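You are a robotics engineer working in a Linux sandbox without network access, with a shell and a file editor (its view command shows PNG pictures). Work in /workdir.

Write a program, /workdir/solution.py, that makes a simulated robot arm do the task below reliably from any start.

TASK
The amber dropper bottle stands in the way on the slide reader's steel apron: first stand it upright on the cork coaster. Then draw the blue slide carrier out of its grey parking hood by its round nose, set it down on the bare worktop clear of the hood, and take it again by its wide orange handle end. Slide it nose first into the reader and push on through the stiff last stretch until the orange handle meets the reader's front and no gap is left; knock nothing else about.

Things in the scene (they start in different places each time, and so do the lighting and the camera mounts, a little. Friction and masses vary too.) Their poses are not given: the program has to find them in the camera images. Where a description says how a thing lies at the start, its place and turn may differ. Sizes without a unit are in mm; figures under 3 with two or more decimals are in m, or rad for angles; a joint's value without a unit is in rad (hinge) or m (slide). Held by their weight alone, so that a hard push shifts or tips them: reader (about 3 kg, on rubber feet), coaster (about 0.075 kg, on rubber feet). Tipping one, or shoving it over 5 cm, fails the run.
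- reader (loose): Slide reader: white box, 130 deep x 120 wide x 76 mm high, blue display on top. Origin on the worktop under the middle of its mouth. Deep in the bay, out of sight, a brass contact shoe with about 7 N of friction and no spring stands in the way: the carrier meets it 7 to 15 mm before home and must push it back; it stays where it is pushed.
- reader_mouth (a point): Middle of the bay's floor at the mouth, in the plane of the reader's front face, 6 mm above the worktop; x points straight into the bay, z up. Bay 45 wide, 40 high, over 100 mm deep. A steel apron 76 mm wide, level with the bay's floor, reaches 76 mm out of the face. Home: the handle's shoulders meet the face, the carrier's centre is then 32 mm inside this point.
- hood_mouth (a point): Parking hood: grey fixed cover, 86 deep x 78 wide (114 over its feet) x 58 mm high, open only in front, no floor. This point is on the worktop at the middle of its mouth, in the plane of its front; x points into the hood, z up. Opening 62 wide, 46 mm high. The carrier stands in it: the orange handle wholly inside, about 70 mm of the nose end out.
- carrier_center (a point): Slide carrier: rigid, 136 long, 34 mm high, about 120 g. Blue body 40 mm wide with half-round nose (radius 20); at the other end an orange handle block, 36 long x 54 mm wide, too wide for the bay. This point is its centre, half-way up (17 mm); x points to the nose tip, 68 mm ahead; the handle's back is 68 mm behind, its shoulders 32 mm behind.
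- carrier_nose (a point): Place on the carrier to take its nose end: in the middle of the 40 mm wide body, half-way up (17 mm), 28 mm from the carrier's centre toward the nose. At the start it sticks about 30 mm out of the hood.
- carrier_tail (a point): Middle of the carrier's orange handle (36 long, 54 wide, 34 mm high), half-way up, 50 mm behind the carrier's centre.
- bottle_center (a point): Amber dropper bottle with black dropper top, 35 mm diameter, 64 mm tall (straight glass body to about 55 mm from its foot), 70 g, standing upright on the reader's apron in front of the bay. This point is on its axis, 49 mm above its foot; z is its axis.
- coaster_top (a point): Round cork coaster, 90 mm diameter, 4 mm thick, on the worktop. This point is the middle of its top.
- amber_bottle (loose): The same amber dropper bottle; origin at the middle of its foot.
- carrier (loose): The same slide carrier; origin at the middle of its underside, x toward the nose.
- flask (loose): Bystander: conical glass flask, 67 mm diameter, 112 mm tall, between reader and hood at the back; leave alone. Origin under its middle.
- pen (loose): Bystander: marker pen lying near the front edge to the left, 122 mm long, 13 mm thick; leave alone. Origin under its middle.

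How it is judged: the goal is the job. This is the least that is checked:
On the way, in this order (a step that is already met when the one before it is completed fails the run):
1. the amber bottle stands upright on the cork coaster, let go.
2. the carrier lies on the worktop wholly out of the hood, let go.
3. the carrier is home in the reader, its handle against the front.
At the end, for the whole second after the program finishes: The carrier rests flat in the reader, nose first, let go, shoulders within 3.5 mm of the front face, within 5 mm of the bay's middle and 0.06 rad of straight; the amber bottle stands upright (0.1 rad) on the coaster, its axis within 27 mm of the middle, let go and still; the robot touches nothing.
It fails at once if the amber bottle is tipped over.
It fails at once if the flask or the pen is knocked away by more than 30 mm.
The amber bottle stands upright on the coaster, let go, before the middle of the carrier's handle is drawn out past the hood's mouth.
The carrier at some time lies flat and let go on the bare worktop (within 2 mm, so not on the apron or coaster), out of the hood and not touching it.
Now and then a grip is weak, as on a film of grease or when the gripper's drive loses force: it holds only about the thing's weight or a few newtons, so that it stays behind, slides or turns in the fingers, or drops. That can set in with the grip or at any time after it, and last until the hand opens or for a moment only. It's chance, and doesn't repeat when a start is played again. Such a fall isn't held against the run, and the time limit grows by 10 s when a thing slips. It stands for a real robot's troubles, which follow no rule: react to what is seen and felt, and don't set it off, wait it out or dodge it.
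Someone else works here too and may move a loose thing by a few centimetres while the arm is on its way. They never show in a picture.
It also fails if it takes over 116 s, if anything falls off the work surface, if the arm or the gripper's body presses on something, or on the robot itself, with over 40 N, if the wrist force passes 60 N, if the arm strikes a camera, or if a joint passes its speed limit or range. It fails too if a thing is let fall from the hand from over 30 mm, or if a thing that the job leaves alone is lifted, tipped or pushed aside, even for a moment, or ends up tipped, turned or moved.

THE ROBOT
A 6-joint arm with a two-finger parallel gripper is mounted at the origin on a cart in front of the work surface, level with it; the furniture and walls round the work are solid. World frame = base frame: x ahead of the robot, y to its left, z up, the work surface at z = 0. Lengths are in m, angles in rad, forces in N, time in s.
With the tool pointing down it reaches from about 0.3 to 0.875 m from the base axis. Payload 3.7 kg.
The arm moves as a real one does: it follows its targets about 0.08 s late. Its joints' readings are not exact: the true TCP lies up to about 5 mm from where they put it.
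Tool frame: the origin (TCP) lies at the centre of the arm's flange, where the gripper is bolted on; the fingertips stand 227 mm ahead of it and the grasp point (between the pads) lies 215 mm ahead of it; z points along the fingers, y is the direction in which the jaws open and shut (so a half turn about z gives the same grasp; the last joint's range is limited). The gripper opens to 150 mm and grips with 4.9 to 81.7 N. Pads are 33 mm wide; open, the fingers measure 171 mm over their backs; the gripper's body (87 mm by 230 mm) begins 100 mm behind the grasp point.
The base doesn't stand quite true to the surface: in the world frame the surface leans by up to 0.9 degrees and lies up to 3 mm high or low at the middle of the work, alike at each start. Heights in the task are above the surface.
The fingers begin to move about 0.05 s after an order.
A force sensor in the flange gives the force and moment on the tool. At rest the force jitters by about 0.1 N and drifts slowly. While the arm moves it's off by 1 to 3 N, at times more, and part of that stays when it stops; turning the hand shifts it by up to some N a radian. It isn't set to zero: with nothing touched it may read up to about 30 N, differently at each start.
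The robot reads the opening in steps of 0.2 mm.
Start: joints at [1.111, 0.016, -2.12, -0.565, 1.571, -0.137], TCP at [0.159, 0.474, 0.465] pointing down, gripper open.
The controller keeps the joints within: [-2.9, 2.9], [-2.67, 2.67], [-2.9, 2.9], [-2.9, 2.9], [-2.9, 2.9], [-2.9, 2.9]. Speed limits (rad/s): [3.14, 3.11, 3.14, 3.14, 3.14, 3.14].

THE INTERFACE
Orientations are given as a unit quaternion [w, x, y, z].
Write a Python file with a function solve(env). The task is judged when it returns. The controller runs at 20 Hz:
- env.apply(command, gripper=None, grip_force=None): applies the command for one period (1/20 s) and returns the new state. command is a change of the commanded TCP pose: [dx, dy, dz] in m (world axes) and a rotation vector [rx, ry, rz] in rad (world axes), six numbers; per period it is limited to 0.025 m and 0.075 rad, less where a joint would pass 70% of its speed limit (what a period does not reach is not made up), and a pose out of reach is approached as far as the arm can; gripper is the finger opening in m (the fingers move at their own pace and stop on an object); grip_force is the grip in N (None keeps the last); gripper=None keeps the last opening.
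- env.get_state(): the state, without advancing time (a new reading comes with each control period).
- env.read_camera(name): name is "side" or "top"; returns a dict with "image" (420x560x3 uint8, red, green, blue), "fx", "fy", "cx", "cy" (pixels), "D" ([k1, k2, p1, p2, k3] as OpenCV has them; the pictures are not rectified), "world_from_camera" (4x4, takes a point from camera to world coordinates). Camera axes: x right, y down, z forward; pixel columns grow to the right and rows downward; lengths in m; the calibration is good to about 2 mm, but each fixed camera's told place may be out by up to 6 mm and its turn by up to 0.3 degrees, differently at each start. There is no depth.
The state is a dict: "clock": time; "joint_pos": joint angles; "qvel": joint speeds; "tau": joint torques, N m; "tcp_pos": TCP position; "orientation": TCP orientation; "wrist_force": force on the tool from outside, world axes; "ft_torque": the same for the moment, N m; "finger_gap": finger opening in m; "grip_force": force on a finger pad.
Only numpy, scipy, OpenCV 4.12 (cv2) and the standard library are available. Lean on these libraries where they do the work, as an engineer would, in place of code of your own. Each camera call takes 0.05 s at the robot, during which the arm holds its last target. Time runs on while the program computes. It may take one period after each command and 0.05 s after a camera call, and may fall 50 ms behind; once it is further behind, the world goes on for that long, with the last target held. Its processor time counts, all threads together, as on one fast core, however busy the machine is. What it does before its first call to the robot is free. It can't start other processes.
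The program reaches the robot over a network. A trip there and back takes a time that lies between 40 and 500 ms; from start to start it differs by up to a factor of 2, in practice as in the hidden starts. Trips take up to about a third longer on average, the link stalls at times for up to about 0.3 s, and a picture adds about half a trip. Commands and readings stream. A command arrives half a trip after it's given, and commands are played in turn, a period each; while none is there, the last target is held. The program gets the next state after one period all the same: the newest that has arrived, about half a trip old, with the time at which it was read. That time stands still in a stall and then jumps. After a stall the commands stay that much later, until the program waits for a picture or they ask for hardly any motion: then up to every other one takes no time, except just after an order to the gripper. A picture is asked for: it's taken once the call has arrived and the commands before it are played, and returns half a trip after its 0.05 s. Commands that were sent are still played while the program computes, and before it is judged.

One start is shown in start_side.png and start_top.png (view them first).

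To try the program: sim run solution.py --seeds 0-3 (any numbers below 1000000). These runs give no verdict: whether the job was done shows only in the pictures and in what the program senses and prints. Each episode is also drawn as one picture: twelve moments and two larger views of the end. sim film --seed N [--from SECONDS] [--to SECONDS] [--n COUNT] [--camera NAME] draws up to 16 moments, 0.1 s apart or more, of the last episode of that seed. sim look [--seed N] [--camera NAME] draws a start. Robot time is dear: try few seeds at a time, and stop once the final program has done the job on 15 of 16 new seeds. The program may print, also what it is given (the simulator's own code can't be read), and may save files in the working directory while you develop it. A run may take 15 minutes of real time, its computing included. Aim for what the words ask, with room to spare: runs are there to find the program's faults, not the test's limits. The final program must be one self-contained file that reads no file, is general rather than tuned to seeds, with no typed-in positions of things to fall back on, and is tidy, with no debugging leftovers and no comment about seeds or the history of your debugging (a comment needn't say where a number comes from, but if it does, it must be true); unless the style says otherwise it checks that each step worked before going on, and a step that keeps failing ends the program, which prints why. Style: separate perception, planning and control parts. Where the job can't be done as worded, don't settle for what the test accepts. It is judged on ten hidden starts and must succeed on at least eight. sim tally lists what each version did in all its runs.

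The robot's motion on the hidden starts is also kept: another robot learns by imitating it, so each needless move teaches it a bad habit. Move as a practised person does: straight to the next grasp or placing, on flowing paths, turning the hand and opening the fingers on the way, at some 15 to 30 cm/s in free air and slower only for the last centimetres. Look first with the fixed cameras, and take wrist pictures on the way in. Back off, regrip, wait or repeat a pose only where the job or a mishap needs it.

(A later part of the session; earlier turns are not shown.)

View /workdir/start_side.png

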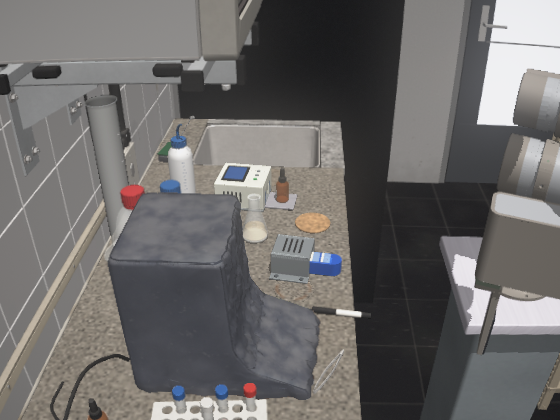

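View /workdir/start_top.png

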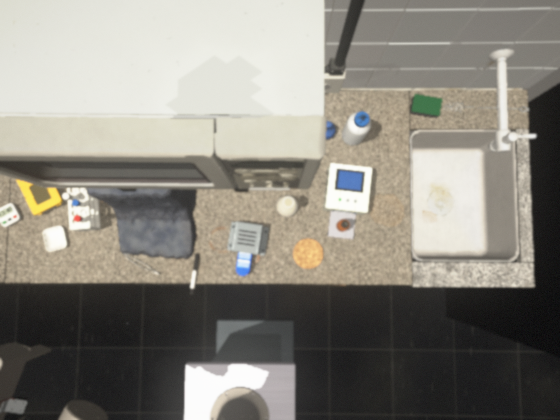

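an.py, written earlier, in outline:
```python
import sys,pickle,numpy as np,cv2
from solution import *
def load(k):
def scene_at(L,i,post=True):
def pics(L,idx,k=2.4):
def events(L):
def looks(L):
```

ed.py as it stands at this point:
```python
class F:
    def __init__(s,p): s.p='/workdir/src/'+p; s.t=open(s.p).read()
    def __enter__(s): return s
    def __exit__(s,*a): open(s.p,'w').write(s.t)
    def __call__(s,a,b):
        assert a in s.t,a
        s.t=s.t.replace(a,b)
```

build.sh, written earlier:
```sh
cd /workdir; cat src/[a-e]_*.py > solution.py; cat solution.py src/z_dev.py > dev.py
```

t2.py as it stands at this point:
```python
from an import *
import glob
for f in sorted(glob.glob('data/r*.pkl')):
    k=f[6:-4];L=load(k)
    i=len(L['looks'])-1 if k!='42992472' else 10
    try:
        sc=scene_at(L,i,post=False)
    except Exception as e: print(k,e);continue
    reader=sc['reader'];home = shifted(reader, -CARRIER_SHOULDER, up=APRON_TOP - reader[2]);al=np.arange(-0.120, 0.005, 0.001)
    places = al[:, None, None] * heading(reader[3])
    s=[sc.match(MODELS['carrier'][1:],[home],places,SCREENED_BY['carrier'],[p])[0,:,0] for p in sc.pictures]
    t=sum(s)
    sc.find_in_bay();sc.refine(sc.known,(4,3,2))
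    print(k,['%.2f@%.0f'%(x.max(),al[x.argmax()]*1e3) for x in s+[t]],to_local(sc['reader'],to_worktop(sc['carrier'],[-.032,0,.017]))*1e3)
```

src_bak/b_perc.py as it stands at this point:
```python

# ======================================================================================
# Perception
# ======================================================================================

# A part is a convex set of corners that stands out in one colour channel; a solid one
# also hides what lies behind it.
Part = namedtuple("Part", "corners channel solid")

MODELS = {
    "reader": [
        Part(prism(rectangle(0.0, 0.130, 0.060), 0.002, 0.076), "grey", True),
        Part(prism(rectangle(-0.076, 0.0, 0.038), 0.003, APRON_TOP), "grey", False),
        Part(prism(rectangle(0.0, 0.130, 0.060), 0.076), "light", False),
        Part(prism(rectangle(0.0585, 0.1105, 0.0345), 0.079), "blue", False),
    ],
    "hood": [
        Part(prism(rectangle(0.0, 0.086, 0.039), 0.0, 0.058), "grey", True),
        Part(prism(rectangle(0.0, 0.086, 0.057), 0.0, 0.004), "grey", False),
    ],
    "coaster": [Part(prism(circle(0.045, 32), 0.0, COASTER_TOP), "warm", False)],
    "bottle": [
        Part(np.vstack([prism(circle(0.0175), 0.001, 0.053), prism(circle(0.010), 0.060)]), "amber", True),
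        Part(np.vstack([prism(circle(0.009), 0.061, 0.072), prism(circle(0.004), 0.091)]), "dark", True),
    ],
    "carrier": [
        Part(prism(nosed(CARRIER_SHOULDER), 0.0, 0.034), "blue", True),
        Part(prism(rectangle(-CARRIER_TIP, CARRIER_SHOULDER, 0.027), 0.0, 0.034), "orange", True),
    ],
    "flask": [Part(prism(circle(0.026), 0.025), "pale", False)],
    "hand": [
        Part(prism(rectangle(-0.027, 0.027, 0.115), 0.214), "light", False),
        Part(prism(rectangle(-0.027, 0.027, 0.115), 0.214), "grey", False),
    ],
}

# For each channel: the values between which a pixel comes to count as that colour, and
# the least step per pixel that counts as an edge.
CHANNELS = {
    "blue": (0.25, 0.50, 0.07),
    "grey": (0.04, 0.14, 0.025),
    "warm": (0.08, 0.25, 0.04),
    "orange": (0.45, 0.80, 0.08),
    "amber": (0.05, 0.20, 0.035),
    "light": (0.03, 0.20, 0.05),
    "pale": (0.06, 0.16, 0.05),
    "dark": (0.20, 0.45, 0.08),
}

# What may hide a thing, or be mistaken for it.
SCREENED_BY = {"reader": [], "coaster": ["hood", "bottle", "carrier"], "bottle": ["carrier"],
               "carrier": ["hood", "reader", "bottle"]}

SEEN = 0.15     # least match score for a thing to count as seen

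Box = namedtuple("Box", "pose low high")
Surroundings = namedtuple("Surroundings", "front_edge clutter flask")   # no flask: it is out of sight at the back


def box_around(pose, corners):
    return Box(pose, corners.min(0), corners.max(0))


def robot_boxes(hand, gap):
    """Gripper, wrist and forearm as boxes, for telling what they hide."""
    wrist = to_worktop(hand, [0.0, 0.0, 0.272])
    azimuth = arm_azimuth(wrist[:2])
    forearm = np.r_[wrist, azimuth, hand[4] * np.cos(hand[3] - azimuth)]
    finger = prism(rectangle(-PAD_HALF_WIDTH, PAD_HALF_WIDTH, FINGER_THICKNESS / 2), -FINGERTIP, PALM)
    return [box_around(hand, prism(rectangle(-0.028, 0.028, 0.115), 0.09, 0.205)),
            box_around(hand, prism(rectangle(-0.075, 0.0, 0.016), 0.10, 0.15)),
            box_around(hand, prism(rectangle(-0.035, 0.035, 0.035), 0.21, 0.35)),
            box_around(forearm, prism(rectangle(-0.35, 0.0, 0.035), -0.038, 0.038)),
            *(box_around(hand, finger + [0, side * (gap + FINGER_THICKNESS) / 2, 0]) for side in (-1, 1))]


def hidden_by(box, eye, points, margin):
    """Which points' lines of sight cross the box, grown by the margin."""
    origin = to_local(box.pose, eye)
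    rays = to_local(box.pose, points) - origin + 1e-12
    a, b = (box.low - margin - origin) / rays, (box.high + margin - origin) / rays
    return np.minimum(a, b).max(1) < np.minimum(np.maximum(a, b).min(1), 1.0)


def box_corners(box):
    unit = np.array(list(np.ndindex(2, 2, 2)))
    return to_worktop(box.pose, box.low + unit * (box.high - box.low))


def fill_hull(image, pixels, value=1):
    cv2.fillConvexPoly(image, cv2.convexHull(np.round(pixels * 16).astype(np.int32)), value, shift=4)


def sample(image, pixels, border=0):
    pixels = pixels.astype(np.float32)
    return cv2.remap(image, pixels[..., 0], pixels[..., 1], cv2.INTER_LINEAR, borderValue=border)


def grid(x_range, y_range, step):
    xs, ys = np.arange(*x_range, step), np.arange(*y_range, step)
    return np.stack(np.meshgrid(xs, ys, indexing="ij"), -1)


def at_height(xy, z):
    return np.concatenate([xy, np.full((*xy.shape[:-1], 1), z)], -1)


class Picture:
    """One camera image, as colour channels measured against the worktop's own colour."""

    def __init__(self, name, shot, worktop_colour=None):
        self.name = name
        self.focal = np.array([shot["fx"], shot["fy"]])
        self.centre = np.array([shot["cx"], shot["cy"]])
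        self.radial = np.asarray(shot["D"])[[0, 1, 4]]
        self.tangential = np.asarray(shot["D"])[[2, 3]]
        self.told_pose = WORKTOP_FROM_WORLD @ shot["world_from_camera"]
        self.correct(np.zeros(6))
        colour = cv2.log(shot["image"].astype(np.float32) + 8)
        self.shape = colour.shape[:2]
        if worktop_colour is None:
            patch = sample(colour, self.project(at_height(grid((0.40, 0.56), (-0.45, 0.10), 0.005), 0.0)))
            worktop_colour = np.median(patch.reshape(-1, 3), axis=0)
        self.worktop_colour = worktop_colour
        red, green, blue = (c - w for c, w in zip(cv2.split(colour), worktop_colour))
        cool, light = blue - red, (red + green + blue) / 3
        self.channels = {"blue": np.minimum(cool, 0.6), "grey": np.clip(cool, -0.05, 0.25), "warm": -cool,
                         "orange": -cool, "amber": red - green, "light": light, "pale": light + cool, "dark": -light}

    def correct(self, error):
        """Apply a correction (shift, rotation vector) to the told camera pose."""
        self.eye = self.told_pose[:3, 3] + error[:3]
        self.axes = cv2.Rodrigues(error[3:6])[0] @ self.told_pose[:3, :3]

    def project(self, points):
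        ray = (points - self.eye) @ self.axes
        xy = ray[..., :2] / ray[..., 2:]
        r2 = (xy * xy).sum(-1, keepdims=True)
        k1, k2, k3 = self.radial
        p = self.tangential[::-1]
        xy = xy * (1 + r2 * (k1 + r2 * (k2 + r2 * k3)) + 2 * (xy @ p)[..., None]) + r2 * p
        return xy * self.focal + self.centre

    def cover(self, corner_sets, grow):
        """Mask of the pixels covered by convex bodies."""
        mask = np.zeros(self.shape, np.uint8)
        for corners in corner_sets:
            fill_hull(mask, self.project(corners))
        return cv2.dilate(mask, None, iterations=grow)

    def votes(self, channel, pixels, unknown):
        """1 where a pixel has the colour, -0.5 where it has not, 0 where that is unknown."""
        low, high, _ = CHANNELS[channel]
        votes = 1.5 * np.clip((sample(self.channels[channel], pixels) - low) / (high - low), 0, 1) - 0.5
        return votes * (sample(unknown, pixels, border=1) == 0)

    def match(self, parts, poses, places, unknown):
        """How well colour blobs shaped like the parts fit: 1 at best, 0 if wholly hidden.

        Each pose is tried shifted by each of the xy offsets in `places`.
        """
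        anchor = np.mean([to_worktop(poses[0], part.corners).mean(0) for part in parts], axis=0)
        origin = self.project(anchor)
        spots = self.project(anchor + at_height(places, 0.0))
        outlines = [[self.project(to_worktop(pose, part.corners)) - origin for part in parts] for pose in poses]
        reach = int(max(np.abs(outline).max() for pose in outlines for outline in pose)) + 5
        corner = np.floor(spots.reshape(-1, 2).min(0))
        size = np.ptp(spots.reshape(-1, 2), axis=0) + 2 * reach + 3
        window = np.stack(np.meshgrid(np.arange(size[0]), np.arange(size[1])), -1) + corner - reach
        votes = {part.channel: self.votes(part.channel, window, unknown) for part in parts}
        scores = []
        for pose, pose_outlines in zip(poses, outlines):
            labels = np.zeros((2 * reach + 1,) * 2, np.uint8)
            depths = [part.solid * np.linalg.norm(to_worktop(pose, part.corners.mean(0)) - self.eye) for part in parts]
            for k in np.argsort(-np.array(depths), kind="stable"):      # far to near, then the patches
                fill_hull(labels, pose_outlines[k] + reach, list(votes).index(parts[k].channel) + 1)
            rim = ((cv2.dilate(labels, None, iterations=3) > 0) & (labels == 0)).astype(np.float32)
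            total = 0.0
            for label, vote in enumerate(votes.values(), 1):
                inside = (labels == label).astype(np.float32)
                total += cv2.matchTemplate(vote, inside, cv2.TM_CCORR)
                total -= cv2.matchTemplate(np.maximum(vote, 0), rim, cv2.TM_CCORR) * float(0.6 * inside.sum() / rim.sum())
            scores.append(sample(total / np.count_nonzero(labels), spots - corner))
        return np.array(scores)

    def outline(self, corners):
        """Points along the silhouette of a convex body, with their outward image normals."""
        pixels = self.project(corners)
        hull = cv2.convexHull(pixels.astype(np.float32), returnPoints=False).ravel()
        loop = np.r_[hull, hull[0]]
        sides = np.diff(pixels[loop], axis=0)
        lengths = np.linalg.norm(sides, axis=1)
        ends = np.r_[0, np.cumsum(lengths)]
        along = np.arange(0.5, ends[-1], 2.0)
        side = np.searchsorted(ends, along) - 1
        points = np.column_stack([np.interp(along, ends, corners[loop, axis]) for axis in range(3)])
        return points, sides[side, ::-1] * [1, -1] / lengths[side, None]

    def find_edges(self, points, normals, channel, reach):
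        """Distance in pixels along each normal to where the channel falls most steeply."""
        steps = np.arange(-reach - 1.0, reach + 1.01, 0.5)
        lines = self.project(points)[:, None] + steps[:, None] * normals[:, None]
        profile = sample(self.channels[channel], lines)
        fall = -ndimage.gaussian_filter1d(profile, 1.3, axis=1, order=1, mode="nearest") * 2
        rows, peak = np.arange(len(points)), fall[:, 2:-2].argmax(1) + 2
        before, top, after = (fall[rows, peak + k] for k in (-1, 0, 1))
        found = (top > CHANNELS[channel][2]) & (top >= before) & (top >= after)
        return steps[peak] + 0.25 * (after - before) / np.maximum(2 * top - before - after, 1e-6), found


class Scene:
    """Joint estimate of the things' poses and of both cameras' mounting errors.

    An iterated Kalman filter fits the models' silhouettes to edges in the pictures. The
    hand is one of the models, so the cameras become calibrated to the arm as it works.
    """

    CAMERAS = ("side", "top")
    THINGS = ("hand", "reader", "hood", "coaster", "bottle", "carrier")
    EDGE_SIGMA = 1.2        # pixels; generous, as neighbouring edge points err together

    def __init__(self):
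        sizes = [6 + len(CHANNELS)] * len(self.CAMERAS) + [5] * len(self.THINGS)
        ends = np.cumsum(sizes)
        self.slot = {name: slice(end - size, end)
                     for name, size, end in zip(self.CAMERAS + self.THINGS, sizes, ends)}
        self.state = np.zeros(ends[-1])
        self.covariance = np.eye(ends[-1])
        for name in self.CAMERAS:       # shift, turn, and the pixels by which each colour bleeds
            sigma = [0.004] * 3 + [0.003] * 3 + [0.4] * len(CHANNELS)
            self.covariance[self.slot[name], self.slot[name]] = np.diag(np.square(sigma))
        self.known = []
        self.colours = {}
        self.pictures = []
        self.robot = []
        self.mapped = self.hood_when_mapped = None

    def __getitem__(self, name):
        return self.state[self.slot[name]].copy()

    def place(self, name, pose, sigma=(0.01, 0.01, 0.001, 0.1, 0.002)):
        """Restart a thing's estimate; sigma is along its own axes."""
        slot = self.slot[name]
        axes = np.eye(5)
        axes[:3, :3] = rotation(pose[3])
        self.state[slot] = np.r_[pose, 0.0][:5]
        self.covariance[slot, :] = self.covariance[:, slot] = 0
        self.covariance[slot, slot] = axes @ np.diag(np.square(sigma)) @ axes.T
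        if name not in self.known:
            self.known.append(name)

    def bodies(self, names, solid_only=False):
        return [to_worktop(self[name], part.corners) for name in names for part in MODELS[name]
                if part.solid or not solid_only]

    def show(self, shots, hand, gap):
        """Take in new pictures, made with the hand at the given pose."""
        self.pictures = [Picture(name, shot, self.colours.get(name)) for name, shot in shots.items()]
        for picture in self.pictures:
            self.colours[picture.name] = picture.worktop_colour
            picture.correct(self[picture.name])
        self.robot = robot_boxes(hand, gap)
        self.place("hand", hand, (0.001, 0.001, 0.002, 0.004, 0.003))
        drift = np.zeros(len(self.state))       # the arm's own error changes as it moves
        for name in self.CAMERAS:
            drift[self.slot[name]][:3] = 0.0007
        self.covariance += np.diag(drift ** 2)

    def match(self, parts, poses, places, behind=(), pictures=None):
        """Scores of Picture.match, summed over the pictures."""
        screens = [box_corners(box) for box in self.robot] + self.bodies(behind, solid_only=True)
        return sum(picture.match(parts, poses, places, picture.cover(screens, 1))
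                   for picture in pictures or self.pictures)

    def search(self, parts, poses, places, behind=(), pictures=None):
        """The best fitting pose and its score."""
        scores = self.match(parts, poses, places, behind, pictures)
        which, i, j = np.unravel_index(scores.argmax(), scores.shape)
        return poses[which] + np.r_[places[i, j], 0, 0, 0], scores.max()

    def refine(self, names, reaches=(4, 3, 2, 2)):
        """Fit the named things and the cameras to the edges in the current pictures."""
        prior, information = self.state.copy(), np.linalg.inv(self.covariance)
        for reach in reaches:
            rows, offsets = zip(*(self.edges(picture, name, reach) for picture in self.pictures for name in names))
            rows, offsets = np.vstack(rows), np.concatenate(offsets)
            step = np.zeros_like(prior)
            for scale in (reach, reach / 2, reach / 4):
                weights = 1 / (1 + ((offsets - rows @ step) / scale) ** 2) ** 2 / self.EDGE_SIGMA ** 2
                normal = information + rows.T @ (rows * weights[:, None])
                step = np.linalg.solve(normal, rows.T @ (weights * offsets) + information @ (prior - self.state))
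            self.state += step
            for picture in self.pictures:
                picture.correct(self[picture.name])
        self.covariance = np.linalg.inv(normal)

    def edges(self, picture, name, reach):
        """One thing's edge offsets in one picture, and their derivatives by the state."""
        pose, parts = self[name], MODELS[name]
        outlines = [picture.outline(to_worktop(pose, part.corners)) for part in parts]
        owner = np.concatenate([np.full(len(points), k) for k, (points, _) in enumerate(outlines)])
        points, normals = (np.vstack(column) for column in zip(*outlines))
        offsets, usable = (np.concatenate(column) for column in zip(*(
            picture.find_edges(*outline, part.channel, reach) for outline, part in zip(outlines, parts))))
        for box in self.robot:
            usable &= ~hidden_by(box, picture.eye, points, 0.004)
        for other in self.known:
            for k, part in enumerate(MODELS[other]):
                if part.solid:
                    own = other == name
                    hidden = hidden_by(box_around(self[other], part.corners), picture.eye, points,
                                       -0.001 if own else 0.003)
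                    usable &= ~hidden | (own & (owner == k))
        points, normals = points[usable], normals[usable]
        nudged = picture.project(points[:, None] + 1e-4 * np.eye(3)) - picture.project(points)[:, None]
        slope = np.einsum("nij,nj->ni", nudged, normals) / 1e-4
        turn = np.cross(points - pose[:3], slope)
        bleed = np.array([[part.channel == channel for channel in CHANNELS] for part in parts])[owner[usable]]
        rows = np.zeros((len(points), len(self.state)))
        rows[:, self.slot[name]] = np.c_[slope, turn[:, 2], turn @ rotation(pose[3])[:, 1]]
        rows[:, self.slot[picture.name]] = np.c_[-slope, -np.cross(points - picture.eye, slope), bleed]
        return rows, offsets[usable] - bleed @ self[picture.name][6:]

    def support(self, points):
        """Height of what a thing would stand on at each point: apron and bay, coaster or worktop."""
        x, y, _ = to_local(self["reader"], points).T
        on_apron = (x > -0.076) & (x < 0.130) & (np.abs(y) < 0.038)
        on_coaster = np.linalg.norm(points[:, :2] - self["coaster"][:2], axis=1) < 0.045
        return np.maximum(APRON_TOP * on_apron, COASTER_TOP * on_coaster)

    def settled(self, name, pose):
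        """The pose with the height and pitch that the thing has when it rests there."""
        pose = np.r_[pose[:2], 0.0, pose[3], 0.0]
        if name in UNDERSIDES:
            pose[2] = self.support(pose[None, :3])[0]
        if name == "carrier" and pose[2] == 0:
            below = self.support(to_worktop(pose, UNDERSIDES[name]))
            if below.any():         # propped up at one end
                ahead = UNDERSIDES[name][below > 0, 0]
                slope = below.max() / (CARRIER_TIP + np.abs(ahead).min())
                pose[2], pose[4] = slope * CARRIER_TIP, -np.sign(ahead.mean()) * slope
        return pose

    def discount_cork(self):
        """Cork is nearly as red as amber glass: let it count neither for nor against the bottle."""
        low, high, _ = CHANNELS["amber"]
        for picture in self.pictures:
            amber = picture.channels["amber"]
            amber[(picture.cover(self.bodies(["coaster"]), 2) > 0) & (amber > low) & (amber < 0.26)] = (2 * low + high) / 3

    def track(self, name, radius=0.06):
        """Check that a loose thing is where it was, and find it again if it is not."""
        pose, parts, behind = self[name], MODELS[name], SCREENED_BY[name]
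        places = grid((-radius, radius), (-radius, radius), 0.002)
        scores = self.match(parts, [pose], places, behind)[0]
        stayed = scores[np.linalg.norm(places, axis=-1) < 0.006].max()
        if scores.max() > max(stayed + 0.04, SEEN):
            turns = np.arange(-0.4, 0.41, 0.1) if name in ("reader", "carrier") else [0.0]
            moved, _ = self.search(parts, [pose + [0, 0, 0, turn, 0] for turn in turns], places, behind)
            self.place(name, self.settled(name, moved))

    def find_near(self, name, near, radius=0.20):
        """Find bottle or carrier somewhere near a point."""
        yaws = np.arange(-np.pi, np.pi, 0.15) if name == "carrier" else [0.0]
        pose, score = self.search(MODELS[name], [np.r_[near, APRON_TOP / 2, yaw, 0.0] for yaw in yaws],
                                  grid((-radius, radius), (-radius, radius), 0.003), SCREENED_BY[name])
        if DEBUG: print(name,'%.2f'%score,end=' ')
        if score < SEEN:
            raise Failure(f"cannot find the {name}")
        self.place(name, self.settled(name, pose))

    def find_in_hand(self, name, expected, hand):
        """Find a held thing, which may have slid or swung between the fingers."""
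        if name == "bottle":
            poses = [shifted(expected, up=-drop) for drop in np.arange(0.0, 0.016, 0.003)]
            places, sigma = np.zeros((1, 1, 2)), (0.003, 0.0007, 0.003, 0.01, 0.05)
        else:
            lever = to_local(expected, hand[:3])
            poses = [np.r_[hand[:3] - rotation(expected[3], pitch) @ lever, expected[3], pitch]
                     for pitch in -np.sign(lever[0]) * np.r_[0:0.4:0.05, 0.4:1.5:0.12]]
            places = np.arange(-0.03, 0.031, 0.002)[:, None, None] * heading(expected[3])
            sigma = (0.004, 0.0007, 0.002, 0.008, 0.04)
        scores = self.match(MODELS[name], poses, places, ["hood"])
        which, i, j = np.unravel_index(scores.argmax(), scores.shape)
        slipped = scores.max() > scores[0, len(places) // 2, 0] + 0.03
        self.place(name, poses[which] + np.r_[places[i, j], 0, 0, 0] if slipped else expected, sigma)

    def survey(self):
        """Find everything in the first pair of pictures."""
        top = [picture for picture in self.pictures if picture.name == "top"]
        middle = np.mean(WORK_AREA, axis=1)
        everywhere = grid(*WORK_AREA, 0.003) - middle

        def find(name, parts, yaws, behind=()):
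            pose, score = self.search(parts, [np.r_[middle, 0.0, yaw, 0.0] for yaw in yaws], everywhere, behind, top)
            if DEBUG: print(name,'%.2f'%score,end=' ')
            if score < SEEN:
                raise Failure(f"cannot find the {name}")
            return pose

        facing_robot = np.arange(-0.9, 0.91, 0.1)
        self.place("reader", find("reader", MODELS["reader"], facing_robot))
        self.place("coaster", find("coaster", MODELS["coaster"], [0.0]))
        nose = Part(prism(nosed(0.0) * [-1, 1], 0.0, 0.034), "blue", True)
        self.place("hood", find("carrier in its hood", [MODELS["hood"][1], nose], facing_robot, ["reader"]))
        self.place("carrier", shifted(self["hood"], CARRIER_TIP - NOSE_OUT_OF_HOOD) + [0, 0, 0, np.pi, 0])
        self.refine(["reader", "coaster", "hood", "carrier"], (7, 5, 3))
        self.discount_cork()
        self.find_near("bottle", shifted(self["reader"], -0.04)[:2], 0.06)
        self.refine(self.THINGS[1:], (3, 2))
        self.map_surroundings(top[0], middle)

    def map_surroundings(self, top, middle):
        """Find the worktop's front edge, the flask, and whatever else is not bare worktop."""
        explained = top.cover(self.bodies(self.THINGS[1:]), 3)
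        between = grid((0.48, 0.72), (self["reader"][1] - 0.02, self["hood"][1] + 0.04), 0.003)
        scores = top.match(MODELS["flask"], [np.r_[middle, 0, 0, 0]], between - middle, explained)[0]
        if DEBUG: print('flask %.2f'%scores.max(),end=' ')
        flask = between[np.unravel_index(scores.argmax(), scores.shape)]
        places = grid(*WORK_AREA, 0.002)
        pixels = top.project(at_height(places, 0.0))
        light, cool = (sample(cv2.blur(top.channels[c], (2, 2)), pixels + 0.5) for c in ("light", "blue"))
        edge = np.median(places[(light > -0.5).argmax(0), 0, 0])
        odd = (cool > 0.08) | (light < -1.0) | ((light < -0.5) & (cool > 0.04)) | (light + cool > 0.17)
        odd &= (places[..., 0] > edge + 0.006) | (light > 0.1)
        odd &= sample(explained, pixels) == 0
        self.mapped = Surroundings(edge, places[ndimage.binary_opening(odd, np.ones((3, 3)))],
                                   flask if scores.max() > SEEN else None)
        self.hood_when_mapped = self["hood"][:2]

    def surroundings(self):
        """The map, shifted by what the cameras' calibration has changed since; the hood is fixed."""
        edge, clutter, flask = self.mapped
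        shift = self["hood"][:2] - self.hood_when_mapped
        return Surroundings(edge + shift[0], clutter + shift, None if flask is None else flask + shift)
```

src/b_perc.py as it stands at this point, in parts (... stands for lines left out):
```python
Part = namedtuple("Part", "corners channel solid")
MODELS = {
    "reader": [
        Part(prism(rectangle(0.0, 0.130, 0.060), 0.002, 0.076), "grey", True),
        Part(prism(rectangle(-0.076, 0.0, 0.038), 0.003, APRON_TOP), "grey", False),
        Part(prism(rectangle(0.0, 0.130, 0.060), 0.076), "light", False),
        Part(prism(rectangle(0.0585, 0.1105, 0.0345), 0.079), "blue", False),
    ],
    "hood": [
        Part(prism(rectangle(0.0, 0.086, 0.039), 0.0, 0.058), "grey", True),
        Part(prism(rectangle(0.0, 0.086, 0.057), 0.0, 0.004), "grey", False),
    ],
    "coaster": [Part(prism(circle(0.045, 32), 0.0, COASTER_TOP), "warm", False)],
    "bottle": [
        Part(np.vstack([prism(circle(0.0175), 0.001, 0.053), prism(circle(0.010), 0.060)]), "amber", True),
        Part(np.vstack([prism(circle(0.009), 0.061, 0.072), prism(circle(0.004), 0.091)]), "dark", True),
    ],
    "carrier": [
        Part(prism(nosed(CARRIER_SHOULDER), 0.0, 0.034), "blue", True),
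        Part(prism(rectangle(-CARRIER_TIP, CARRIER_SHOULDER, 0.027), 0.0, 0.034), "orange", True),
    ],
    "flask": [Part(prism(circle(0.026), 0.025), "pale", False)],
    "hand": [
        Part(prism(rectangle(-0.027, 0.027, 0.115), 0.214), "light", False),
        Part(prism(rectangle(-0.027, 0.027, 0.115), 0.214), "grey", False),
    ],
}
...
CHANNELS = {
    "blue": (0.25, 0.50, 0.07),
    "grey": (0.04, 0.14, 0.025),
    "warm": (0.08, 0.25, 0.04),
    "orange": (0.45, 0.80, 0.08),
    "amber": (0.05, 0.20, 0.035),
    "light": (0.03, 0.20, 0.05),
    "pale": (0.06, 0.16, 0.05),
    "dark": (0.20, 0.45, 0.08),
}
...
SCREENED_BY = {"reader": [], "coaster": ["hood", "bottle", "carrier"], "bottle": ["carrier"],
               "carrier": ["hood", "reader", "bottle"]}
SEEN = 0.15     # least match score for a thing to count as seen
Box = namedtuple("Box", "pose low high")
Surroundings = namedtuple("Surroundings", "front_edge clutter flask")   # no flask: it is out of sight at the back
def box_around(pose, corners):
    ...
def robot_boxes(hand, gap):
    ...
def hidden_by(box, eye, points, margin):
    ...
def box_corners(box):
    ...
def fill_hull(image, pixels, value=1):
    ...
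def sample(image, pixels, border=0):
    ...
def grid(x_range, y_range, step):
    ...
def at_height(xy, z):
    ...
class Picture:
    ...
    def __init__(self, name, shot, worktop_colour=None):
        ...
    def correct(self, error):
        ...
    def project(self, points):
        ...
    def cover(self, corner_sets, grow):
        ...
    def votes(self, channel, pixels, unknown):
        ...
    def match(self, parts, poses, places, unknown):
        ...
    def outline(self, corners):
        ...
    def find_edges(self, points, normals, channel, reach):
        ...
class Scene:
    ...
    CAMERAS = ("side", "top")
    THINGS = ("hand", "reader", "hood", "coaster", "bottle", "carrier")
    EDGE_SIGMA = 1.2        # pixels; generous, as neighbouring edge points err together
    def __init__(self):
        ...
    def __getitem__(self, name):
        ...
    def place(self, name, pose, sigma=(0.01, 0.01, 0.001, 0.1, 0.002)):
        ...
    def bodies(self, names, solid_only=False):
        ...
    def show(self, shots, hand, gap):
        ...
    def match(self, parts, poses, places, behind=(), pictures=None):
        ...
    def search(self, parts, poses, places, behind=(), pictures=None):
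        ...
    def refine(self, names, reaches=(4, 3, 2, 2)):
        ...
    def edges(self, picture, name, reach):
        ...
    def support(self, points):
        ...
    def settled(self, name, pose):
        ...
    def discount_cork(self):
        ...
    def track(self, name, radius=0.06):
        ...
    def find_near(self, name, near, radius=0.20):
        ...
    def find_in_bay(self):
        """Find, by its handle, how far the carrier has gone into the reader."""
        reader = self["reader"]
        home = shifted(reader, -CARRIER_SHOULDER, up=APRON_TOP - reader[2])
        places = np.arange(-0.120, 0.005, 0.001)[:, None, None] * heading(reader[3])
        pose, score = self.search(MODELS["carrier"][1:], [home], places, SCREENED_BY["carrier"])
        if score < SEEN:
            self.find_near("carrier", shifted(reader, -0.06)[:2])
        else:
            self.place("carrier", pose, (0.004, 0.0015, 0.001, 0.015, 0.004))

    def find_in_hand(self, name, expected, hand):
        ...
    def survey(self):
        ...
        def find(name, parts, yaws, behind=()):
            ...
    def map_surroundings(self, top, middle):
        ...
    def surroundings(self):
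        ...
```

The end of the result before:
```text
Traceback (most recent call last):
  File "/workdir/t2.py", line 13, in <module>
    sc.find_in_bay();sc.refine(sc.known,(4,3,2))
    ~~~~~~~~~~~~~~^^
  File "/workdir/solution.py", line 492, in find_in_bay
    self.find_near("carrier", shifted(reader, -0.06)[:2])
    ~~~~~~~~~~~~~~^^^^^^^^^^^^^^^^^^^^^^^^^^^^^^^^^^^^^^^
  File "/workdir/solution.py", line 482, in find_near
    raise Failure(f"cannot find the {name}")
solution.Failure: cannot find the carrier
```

```bash
cd /workdir && python3 - <<'E'
s=open('t2.py').read()
s=s.replace("    sc.find_in_bay();sc.refine(sc.known,(4,3,2))","    try: sc.find_in_bay();sc.refine(sc.known,(4,3,2))\n    except Failure: print('FAIL',end=' ')")
s+='''    ims=globals().setdefault('ims',[])
    for p in sc.pictures:
        c=p.project(sc['reader'][:3]).astype(int);o=c-30
        ims.append(cv2.resize(L['looks'][i]['shots'][p.name]['image'][o[1]:o[1]+60,o[0]:o[0]+60],None,fx=4,fy=4,interpolation=cv2.INTER_CUBIC))
while len(ims)%6: ims.append(ims[0]*0)
cv2.imwrite('v.png',np.vstack([np.hstack(ims[j:j+6]) for j in range(0,len(ims),6)])[...,::-1])
'''
open('t2.py','w').write(s)
E
python3 t2.py
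```

View /workdir/v.png

```text
FAIL 42859320 ['0.06@4', '0.00@-102', '0.06@4'] [ 2.8 -0.  23.8]
FAIL 42992472 ['0.02@-30', '0.00@-37', '0.02@-30'] [ 8.   0.  24.1]
43096043 ['0.17@4', '0.00@-120', '0.17@4'] [ 1.3 -0.5 23.9]
43103144 ['0.46@4', '0.04@4', '0.50@4'] [ 0.2  0.6 23.7]
FAIL 43220407 ['-0.01@4', '0.00@-87', '-0.01@4'] [ 0.8  0.  23.1]
43872963 ['0.37@2', '0.00@-109', '0.34@2'] [ 0.3 -0.  24. ]
44059678 ['0.30@4', '0.00@-9', '0.30@4'] [ 1.8 -0.5 23.7]
FAIL 44352868 ['-0.05@4', '0.03@-10', '-0.02@4'] [ 3.6 -0.  23.8]
45465195 ['0.43@2', '0.00@-117', '0.42@2'] [-0.8 -0.1 23.6]
45482487 ['0.21@3', '0.14@4', '0.34@3'] [ 1.6 -0.7 23.8]
FAIL 45590384 ['0.10@1', '0.00@-104', '0.09@1'] [ 2.4 -0.  23.6]
FAIL 45600916 ['-0.05@4', '0.11@4', '0.06@4'] [ 3.7  0.  23.4]
45688052 ['0.05@4', '0.13@-9', '0.18@4'] [ 1.2 -1.  24.2]
```

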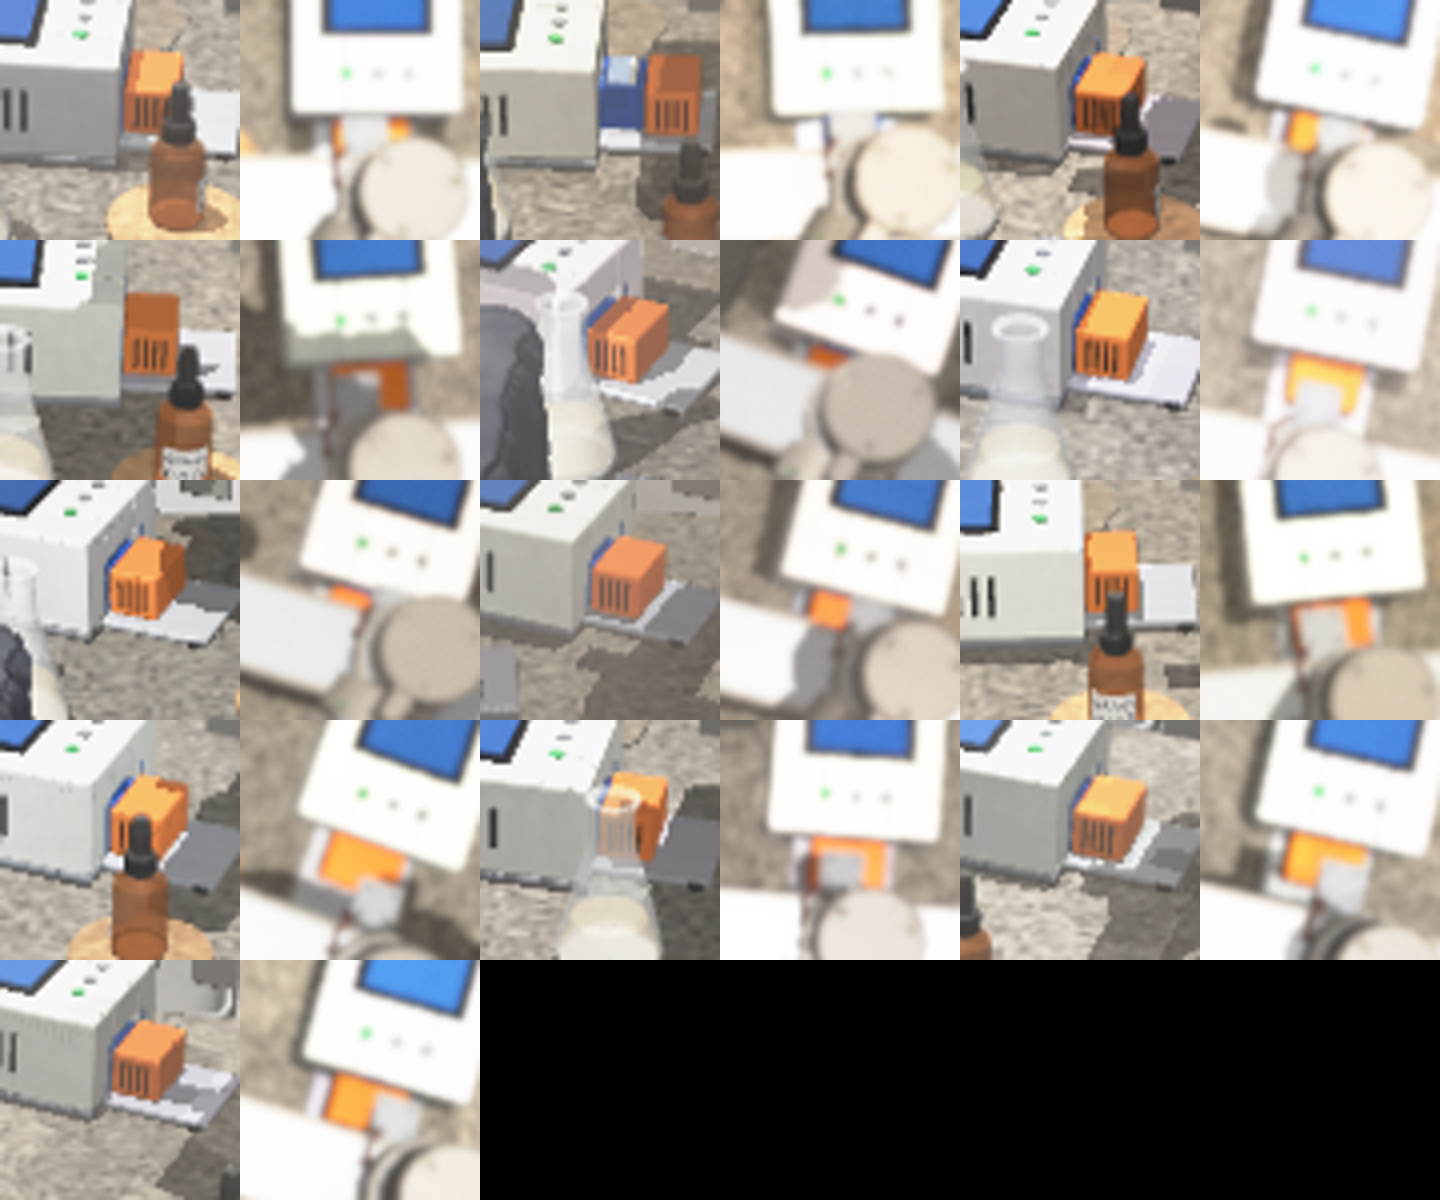

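```bash
cd /workdir && python3 - <<'E'
from an import *
np.set_printoptions(precision=2)
ims=[]
for k in ['42992472','44352868','43220407','45600916']:
    L=load(k);i=len(L['looks'])-1 if k!='42992472' else 10
    sc=scene_at(L,i,post=False);p=sc.pictures[0]
    c=p.project(sc['reader'][:3]).astype(int);o=c-30;sl=np.s_[o[1]:o[1]+60,o[0]:o[0]+60]
    ch=p.channels['orange'][sl];print(k,p.name,p.worktop_colour,np.sort(ch.ravel())[[-20,-100,-200]])
    un=p.cover([box_corners(b) for b in sc.robot]+sc.bodies(SCREENED_BY['carrier'],True),1)[sl]
    im=np.dstack([np.clip(ch*255,0,255),np.clip(ch*255,0,255),un*160]).astype(np.uint8)
    ims.append(cv2.resize(im,None,fx=6,fy=6,interpolation=0))
cv2.imwrite('v.png',np.hstack(ims)[...,::-1])
E
```

View /workdir/v.png

```text
42992472 side [5.12 5.05 4.94] [0.71 0.65 0.53]
44352868 side [5.08 5.03 4.93] [0.67 0.64 0.52]
43220407 side [5.08 5.03 4.97] [0.72 0.7  0.54]
45600916 side [5.17 5.14 5.06] [0.68 0.58 0.54]
```

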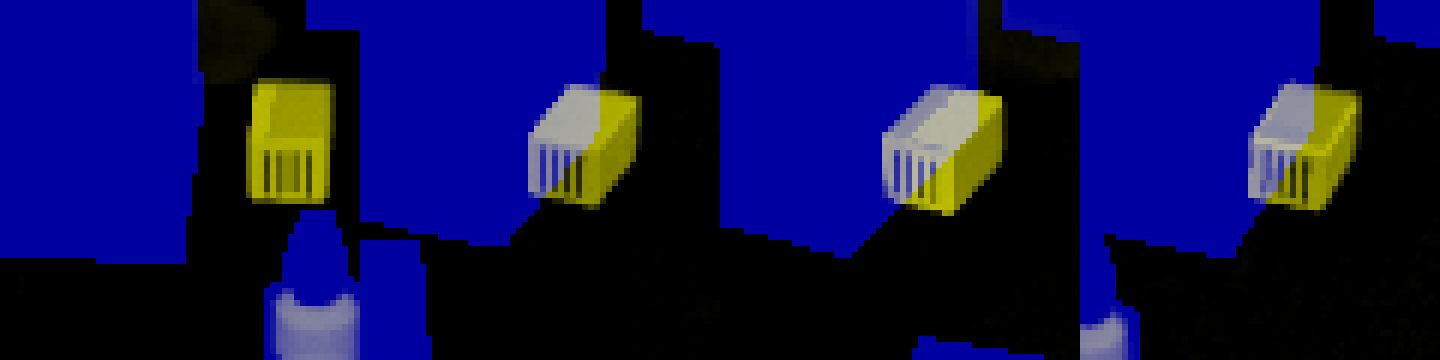

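```bash
cd /workdir && python3 - <<'E'
from an import *
import glob
np.set_printoptions(precision=2)
for f in sorted(glob.glob('data/r*.pkl')):
    k=f[6:-4];L=load(k);s=k
    for cam in('side','top'):
        H=[];C=[];B=[]
        for i,l in enumerate(L['looks']):
            if 'post' not in l or cam not in l['shots']: continue
            sc=scene_at(L,i);p=[p for p in sc.pictures if p.name==cam][0]
            rob=[box_corners(b) for b in sc.robot]
            def vals(body,behind,ch='orange'):
                m=cv2.erode(p.cover([body],0),None)>0
                return p.channels[ch][m&(p.cover(rob+sc.bodies(behind,True),1)==0)]
            H+=list(vals(sc.bodies(['carrier'])[1],['hood','bottle']));C+=list(vals(sc.bodies(['coaster'])[0],['hood','bottle','carrier']));B+=list(vals(sc.bodies(['carrier'])[0],['hood','bottle','reader'],'blue'))
        q=lambda v:np.percentile(v,[15,50,90]) if len(v) else None
        s+=f' {cam} handle {q(H)} cork {q(C)} blue {q(B)}'
    print(s)
E
```

```text
42859320 side handle [-0.33  0.65  0.79] cork [0.26 0.3  0.35] blue [0.28 0.6  0.6 ] top handle [0.68 0.71 0.77] cork [0.29 0.33 0.38] blue [0.29 0.47 0.6 ]
42992472 side handle [-0.74 -0.24  0.81] cork [0.3  0.32 0.34] blue [0.37 0.6  0.6 ] top handle [0.59 0.64 0.68] cork [0.24 0.28 0.35] blue [0.37 0.52 0.6 ]
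43096043 side handle [-0.33  0.76  0.89] cork [0.28 0.35 0.37] blue [0.36 0.6  0.6 ] top handle [0.61 0.73 0.79] cork [0.21 0.26 0.45] blue [0.31 0.49 0.6 ]
43103144 side handle [-0.38  0.84  0.89] cork [0.31 0.34 0.36] blue [0.43 0.6  0.6 ] top handle [0.74 0.82 0.92] cork [0.4  0.43 0.46] blue [0.33 0.53 0.6 ]
43220407 side handle [0.27 0.7  0.78] cork [0.32 0.34 0.35] blue [0.44 0.6  0.6 ] top handle [1.15 1.26 1.31] cork [0.42 0.44 0.46] blue [0.35 0.56 0.6 ]
43872963 side handle [-0.38  0.84  1.  ] cork [0.36 0.39 0.41] blue [0.42 0.6  0.6 ] top handle [0.54 0.65 0.68] cork [0.34 0.37 0.4 ] blue [0.32 0.49 0.6 ]
44059678 side handle [-0.11  0.84  0.95] cork [0.38 0.39 0.41] blue [0.4 0.6 0.6] top handle [0.95 1.21 1.27] cork [0.41 0.44 0.46] blue [0.33 0.48 0.6 ]
44352868 side handle [-0.3   0.53  0.7 ] cork [0.29 0.34 0.36] blue [0.33 0.6  0.6 ] top handle [0.74 0.78 0.82] cork [0.36 0.39 0.41] blue [0.34 0.55 0.6 ]
45465195 side handle [-0.33  0.8   0.93] cork [0.29 0.35 0.38] blue [0.36 0.6  0.6 ] top handle [0.86 0.99 1.03] cork [0.39 0.42 0.46] blue [0.31 0.49 0.6 ]
45482487 side handle [0.5  0.93 0.98] cork [0.33 0.38 0.4 ] blue [0.35 0.6  0.6 ] top handle [0.76 0.87 0.93] cork [0.4  0.43 0.44] blue [0.29 0.52 0.6 ]
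45590384 side handle [-0.33  0.69  0.91] cork [0.32 0.36 0.38] blue [0.37 0.6  0.6 ] top handle [0.51 0.54 0.58] cork [0.41 0.44 0.46] blue [0.29 0.47 0.6 ]
45600916 side handle [-0.31  0.57  0.79] cork [0.27 0.32 0.35] blue [0.3 0.6 0.6] top handle [0.73 0.8  0.88] cork [0.36 0.39 0.41] blue [0.28 0.54 0.6 ]
45688052 side handle [0.38 0.73 0.91] cork [0.32 0.38 0.39] blue [0.38 0.6  0.6 ] top handle [0.73 0.81 0.99] cork [0.35 0.39 0.44] blue [0.33 0.55 0.6 ]
```

```bash
cd /workdir && python3 - <<'E'
from ed import F
with F('b_perc.py') as r:
    r('"orange": (0.45, 0.80, 0.08)','"orange": (0.38, 0.56, 0.08)')
    r('[home], places, SCREENED_BY["carrier"])','[home], places, ["bottle"])')
E
sh build.sh; sed -i "s/places,SCREENED_BY\['carrier'\]/places,['bottle']/" t2.py; python3 t2.py
cat > t3.py <<'E'
# replay all logged looks with the present perception and compare with what was found then
from an import *
import glob
for f in sorted(glob.glob('data/r*.pkl')):
    k=f[6:-4];L=load(k);s=k
    for i,l in enumerate(L['looks']):
        if 'post' not in l: continue
        sc=scene_at(L,i,post=False);hand=l['hand'][:4]
        for n in LOOSE:
            if n==l['held']: sc.find_in_hand(n,l['exp'],hand)
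            else: sc.track(n)
            if n=='coaster': sc.discount_cork()
        sc.refine(sc.known,(4,3,2) if i>1 else (7,5,3,2))
        d=(sc.state-l['post'])[sc.slot['carrier']]*[1e3,1e3,1e3,100,100]
        if np.abs(d).max()>1.5: s+=f' {i}{"h" if l["held"] else ""}:{d}'
    print(s)
E
python3 t3.py
```

```text
42859320 ['0.44@-3', '0.00@-49', '0.44@-3'] [-1.6 -0.2 24.2]
42992472 ['0.53@-30', '0.00@-40', '0.53@-30'] [-29.9  -0.3  24.6]
43096043 ['0.55@0', '0.02@-1', '0.57@-1'] [ 0.3 -0.3 23.9]
43103144 ['0.65@2', '0.06@-2', '0.71@0'] [-0.3  0.6 23.7]
43220407 ['0.45@0', '0.00@-19', '0.45@0'] [ 0.8 -0.  23.5]
43872963 ['0.73@-1', '0.00@-46', '0.69@-1'] [ 0.  -0.1 24. ]
44059678 ['0.67@-1', '0.01@-2', '0.68@-1'] [ 1.1 -0.4 23.9]
44352868 ['0.42@2', '0.07@-1', '0.49@-1'] [ 0.5 -0.3 24. ]
45465195 ['0.63@-1', '0.01@-3', '0.64@-2'] [-1.2 -0.1 23.6]
45482487 ['0.49@0', '0.18@-2', '0.67@0'] [ 1.2 -0.6 23.8]
FAIL 45590384 ['0.09@1', '0.01@-4', '0.09@-1'] [ 2.4 -0.  23.6]
45600916 ['0.45@1', '0.15@1', '0.60@1'] [ 1.2 -1.  23.6]
45688052 ['0.53@1', '0.20@0', '0.73@0'] [ 0.7 -0.9 24.2]
42859320
42992472 10:[-40.5  -2.1   0.   -1.4  -0. ] 11:[-40.   -1.6  -0.   -0.9  -0. ] 12:[-38.4  -1.7   0.   -1.3  -0. ] 13:[-38.1  -1.8  -0.   -1.1  -0. ] 14:[-37.8  -1.7  -0.   -0.5  -0. ]
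43096043 5h:[ 1.3 -5.  -8.4  0.1 14.3]
43103144 7h:[ 0.2  1.5  0.8  0.  -0.2]
43220407
43872963 7h:[ 0.4 -2.5 -1.   0.   0.1]
44059678 7h:[ 1.  -6.3 -5.5  0.2  0.5]
44352868
45465195
45482487
45590384
45600916
45688052
```

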